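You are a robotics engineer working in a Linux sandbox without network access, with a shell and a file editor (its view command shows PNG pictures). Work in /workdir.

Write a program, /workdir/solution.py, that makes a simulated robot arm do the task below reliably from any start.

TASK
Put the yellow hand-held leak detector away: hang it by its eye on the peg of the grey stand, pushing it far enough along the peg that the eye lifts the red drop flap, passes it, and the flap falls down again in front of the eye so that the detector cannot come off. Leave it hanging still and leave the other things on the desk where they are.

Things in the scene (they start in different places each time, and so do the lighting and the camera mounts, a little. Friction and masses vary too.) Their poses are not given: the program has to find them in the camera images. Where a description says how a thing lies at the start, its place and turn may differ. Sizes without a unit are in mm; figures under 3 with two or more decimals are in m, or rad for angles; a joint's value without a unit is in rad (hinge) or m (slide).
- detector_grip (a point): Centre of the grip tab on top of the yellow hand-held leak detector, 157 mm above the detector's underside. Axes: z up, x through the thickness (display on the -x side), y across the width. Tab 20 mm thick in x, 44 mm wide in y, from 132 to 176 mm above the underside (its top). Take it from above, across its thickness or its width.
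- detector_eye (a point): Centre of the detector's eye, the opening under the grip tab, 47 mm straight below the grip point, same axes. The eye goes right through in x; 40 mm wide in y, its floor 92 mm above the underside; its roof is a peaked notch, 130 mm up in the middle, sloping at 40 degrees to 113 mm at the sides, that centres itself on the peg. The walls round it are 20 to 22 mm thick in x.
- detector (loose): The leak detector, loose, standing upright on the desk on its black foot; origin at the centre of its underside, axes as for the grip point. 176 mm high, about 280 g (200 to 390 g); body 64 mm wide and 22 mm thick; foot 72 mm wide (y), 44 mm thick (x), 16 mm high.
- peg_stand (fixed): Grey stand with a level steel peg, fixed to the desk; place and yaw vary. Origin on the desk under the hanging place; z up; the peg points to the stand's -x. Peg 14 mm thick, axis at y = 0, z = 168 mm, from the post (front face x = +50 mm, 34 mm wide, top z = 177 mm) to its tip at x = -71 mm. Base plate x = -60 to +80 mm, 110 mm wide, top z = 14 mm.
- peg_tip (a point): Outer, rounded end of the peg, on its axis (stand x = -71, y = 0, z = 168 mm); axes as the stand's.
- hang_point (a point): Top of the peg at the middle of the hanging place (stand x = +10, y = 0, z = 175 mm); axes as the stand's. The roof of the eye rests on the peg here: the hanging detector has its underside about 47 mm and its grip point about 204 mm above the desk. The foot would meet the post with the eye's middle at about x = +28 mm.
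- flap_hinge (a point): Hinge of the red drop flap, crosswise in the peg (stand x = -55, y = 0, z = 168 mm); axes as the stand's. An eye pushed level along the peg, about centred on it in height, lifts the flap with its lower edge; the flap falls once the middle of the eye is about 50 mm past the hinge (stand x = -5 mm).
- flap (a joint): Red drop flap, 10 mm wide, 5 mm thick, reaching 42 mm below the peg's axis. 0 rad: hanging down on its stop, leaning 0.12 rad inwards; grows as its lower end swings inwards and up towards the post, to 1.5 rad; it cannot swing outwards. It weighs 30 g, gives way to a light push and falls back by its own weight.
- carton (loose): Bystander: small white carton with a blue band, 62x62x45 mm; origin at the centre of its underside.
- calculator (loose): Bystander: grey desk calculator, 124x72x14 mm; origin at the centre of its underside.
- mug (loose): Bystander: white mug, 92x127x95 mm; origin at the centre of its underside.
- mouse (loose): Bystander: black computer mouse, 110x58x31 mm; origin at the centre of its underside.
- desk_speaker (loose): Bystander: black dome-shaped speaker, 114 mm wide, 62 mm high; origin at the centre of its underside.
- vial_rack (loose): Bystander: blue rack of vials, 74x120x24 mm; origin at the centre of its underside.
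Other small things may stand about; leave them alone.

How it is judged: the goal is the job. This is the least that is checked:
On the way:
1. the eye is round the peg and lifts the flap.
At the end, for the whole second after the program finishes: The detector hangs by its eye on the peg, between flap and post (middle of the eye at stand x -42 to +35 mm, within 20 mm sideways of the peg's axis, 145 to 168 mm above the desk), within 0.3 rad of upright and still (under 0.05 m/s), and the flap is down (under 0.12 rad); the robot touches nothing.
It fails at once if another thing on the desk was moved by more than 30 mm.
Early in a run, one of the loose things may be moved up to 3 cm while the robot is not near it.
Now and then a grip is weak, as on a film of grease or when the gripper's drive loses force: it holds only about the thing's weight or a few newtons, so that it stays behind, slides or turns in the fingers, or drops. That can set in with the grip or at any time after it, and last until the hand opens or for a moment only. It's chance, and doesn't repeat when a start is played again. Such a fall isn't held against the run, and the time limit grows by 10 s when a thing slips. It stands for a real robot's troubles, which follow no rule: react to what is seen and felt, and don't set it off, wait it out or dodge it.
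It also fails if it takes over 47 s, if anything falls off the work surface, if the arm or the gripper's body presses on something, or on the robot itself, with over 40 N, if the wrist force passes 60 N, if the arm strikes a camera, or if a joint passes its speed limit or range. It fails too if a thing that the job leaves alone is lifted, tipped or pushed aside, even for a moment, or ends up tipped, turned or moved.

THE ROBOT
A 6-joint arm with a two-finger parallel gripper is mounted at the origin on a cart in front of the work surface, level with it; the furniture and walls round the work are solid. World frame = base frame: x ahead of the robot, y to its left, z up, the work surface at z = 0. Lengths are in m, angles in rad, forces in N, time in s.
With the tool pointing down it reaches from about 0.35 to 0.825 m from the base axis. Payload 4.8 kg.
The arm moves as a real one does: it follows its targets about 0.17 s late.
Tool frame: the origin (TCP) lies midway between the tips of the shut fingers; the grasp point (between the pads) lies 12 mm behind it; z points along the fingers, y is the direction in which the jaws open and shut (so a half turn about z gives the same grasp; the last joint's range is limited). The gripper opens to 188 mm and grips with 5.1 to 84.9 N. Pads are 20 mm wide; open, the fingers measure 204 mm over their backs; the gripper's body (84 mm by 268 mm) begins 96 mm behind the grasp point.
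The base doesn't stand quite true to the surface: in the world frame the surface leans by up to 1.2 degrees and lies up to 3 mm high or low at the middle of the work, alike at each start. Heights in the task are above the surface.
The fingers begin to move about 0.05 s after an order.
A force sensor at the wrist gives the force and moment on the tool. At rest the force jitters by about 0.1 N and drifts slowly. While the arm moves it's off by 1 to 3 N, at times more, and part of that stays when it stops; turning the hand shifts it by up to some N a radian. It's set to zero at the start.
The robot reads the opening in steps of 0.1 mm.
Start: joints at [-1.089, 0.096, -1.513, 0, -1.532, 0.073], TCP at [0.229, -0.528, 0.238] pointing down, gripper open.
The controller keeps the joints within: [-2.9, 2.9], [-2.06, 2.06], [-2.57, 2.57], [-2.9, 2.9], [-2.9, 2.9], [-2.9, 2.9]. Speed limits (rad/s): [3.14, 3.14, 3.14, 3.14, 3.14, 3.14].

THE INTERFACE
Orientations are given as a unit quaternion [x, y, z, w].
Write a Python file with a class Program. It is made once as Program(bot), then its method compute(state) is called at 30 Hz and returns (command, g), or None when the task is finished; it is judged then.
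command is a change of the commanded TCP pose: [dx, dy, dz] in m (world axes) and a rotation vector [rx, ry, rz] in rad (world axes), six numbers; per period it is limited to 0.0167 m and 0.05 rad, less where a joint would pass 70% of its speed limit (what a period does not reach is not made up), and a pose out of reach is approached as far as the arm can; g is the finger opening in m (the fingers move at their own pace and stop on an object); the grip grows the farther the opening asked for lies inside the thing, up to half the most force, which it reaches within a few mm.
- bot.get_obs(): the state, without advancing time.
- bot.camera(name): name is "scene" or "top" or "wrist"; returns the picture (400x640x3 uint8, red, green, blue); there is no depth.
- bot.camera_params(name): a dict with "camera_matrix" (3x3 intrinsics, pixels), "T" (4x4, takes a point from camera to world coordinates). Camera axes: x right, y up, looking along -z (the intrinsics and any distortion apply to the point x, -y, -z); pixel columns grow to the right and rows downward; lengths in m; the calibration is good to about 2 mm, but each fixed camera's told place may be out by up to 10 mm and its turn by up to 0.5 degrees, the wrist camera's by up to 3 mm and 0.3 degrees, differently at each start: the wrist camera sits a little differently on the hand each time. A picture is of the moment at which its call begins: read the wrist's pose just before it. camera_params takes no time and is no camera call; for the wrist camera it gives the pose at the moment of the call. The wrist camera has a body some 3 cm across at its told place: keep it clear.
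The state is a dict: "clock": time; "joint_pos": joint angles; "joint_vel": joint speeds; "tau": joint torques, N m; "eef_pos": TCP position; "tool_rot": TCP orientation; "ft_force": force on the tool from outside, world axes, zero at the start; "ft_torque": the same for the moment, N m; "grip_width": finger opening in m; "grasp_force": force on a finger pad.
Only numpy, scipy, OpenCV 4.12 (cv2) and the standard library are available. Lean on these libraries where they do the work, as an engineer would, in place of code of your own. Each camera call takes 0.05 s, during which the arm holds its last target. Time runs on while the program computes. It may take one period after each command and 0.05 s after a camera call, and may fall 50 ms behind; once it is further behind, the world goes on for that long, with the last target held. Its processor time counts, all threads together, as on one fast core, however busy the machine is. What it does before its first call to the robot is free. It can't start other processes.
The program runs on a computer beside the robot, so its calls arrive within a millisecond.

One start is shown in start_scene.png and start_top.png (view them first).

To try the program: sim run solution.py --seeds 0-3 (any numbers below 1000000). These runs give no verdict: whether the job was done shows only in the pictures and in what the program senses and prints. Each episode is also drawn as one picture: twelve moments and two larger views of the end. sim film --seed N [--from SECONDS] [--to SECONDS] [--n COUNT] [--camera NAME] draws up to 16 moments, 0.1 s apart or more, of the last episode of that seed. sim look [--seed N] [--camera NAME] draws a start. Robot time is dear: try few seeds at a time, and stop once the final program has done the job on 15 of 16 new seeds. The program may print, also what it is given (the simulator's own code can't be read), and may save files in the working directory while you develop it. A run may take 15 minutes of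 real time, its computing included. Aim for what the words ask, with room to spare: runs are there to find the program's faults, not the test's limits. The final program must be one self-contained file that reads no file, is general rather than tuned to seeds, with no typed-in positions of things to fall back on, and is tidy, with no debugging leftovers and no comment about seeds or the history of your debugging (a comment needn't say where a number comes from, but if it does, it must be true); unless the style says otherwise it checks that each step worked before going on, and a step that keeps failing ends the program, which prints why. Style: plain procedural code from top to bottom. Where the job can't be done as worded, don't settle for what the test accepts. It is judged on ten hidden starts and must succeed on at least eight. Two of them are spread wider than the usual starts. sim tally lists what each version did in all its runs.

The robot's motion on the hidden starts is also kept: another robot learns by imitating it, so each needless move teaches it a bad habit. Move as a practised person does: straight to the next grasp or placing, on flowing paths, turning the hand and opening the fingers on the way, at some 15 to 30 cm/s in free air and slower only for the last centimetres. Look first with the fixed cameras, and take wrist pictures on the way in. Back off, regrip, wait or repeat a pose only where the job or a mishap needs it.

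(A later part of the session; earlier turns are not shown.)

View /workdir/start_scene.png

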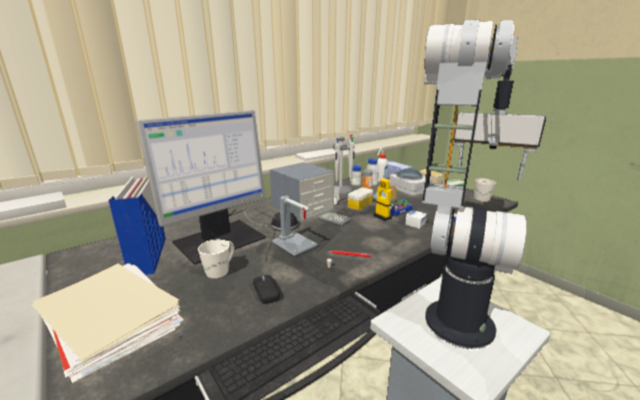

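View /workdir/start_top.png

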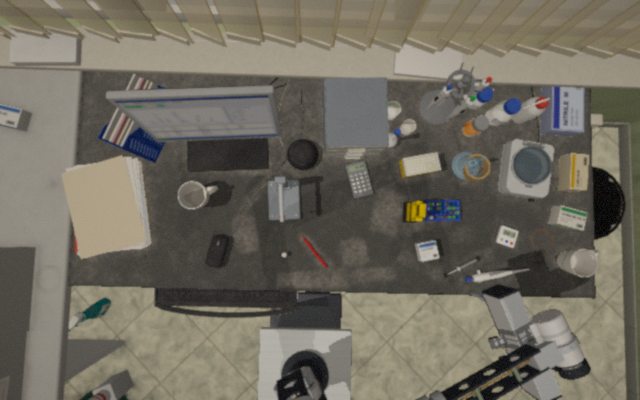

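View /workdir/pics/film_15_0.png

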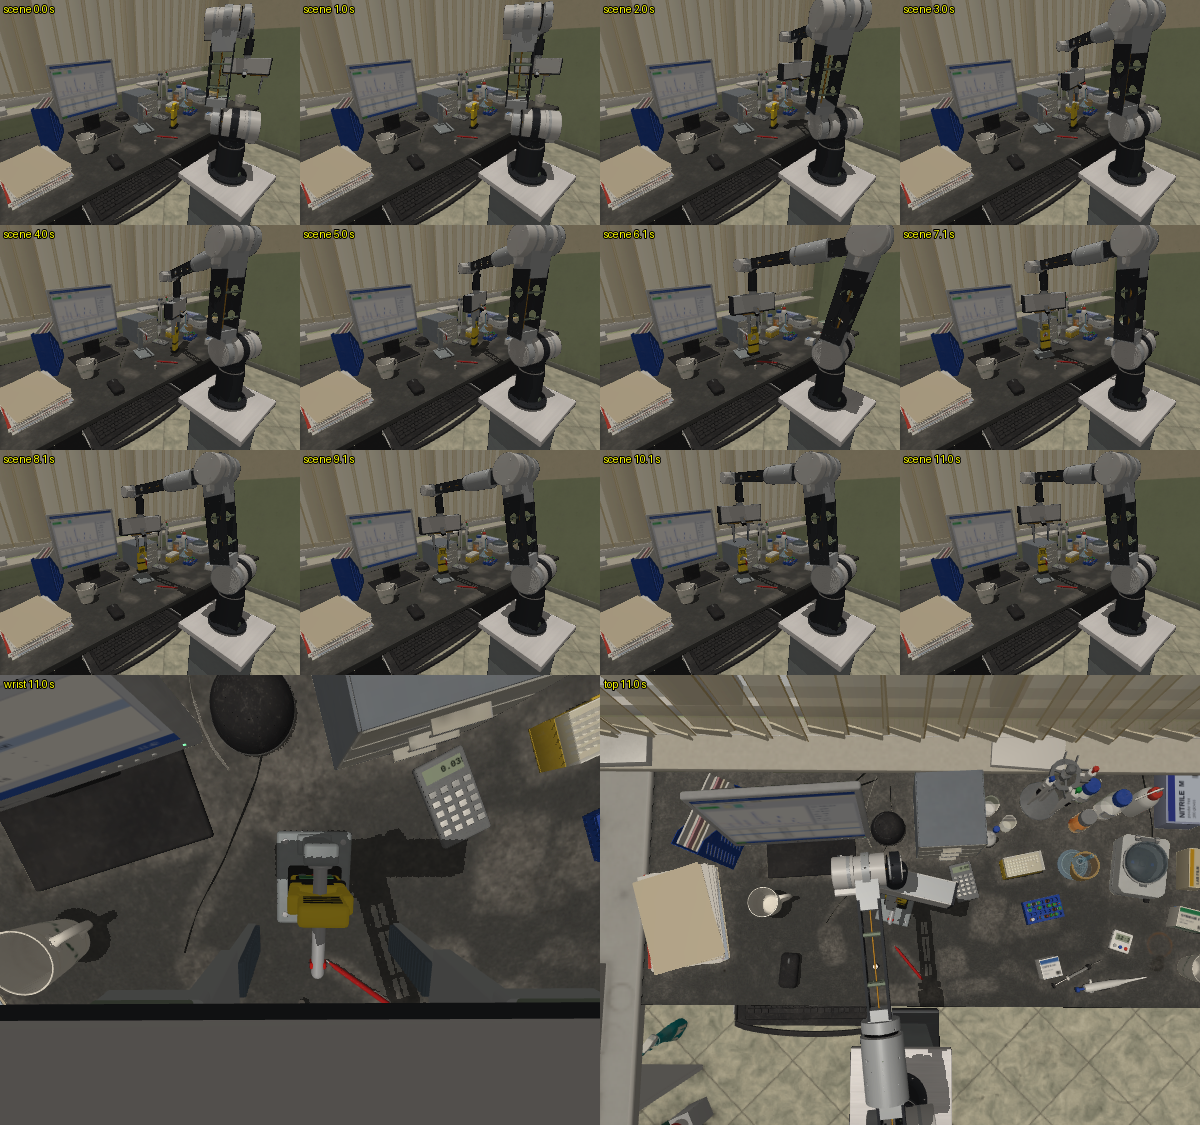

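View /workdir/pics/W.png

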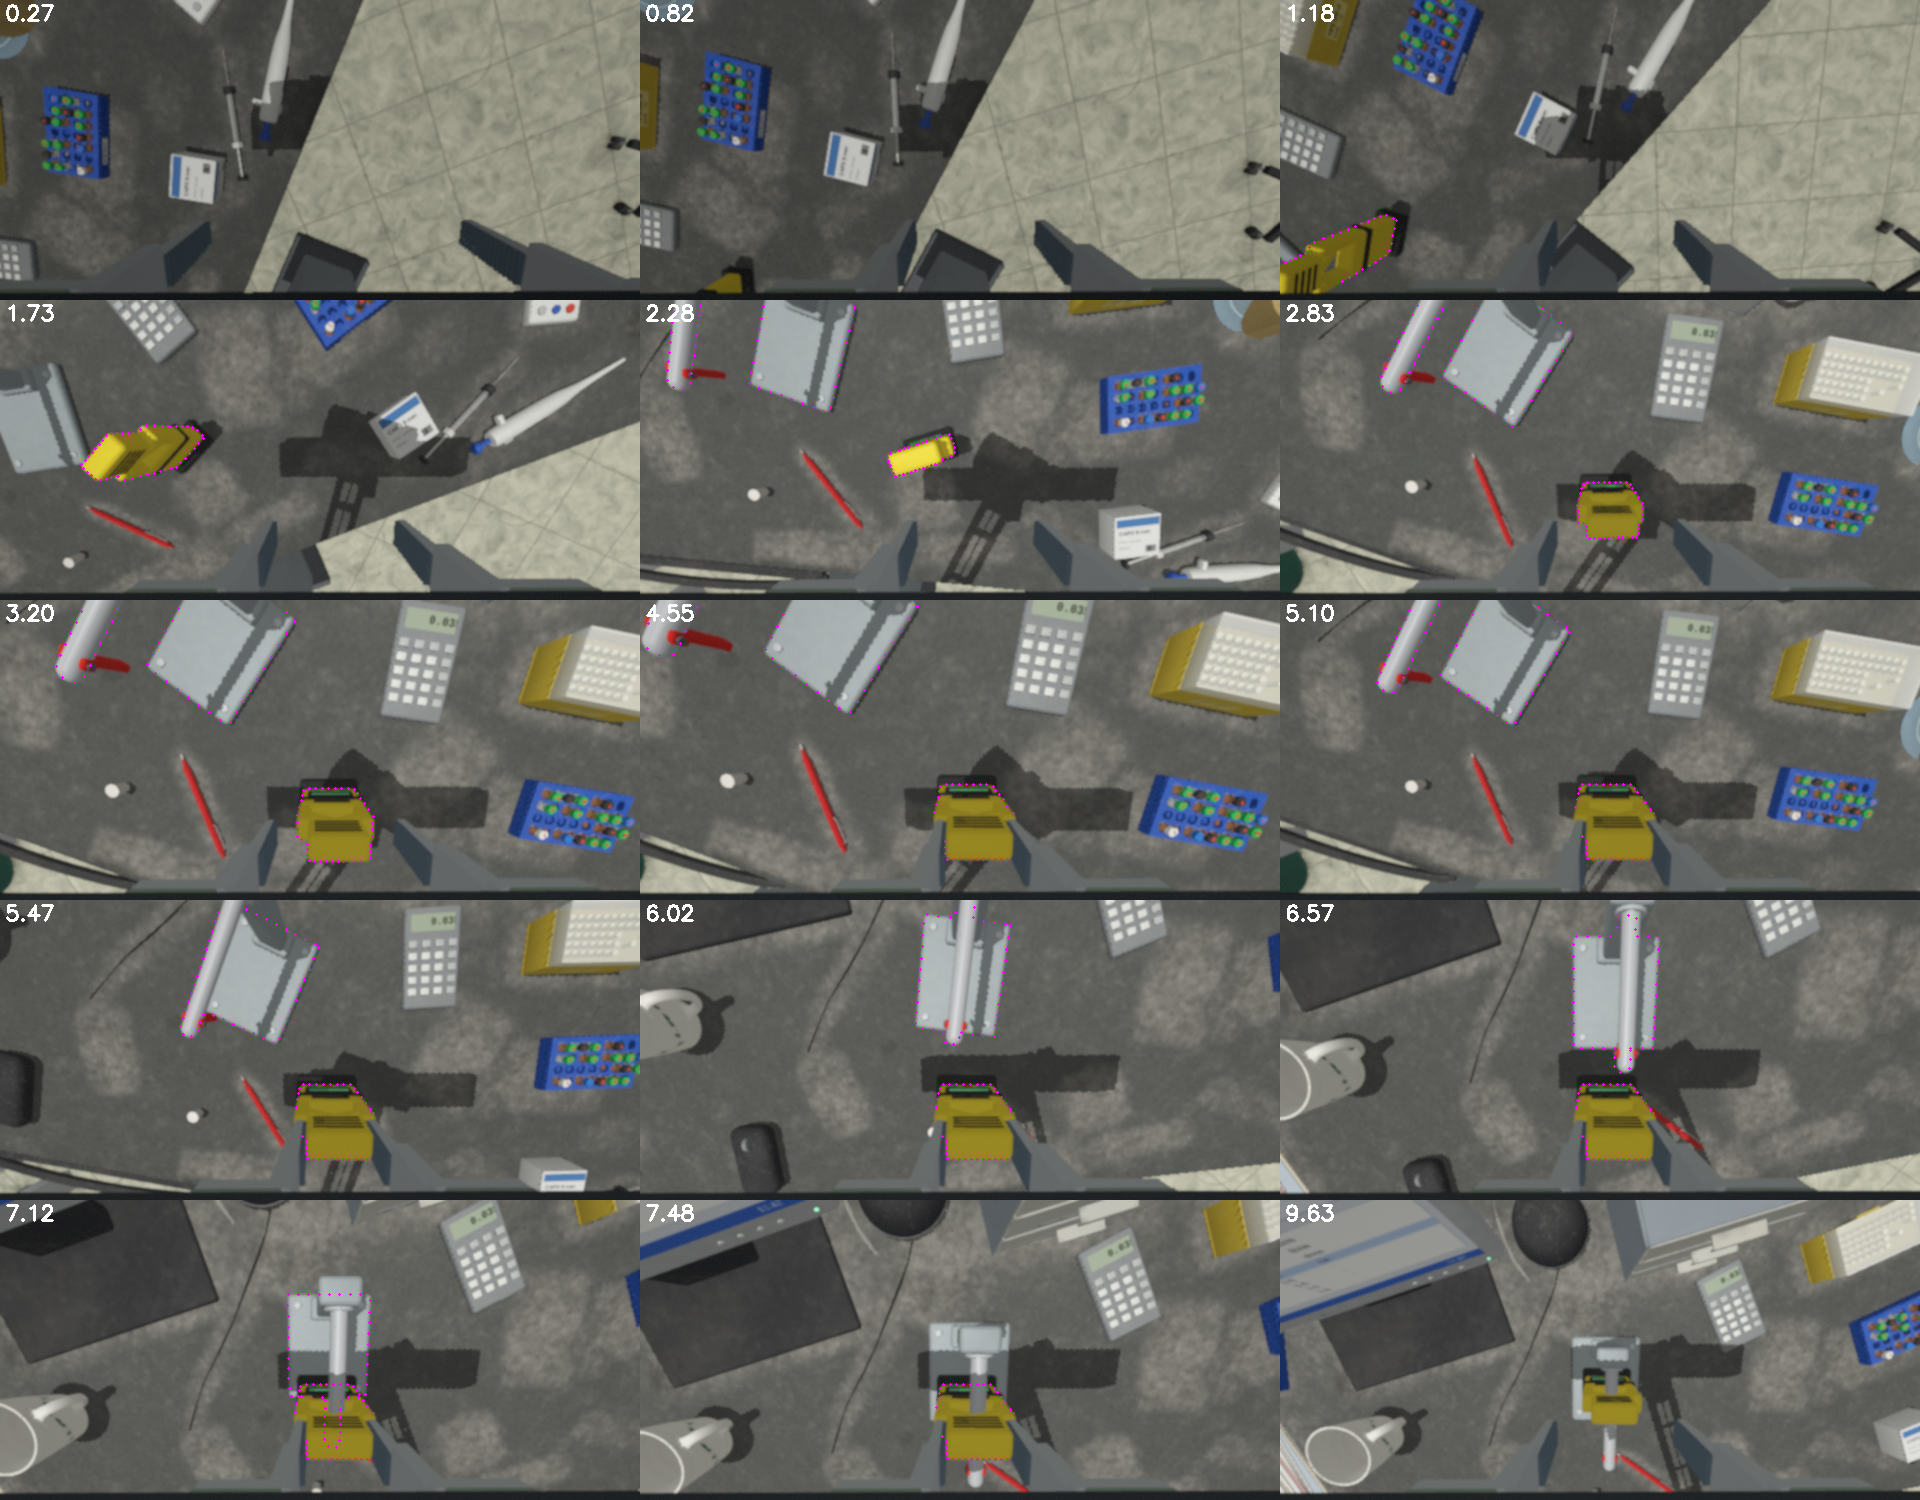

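```bash
cd /workdir; python3 - <<'E'
from dev import *; import solution as V
P,F,L=pickle.load(open('data/r0.pkl','rb'))
for i,k,T,p,s in F:
    if k=='D' and s and P[i][2]['clock']<4.5: print('%.2f'%P[i][2]['clock'],p[:3,3]*1000,round(V.heading(p),3),round(s,2),P[i][2]['eef_pos'])
print([round(p[2]['clock'],2) for p in pickle.load(open('data/ex0.pkl','rb'))[0]])
E
sim film --seed 0 --from 2.4 --to 3.9 --n 16 --camera wrist
```

```text
0.05 [ 499.9296 -163.8815  156.9998] 0.344 0.91 [ 0.2302 -0.5252  0.2317]
1.18 [ 491.9144 -158.0483  157.2628] 0.354 0.92 [ 0.2888 -0.4494  0.2321]
1.37 [ 492.2704 -157.7333  154.9918] 0.361 0.9 [ 0.3124 -0.4152  0.2291]
1.55 [ 492.6255 -157.8998  153.654 ] 0.375 0.93 [ 0.3407 -0.3738  0.2262]
1.73 [ 492.8618 -158.5905  152.884 ] 0.381 0.96 [ 0.37   -0.3309  0.2223]
1.92 [ 493.002  -159.765   152.3535] 0.386 0.98 [ 0.399  -0.2893  0.2183]
2.10 [ 493.3792 -161.106   152.7541] 0.386 0.99 [ 0.4262 -0.251   0.2166]
2.28 [ 493.4206 -161.8437  152.2055] 0.418 0.99 [ 0.4483 -0.2162  0.2105]
2.47 [ 493.5661 -162.7889  151.4394] 0.408 0.76 [ 0.4698 -0.1877  0.208 ]
2.65 [ 494.2417 -163.2158  151.8188] 0.393 0.86 [ 0.4855 -0.1698  0.203 ]
2.83 [ 494.5274 -163.5852  152.3901] 0.401 0.95 [ 0.4979 -0.1611  0.1912]
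3.02 [ 494.6007 -163.6822  152.7328] 0.408 0.99 [ 0.5    -0.1592  0.1698]
3.20 [ 494.608  -163.7344  152.8803] 0.411 0.98 [ 0.4991 -0.159   0.1503]
3.38 [ 497.3888 -180.7563  152.8934] 0.421 0.99 [ 0.4981 -0.1595  0.1398]
4.37 [ -0.7113   0.7983 -10.9967] -3.141 0.97 [ 0.4976 -0.1821  0.1407]
[0.37, 0.78, 1.2, 1.62, 2.03, 2.45, 3.0, 3.55, 4.1, 5.15, 5.9, 6.32, 6.73, 7.15, 7.57, 8.35]
picture: /workdir/pics/part_0_0.png
```

View /workdir/pics/part_0_0.png

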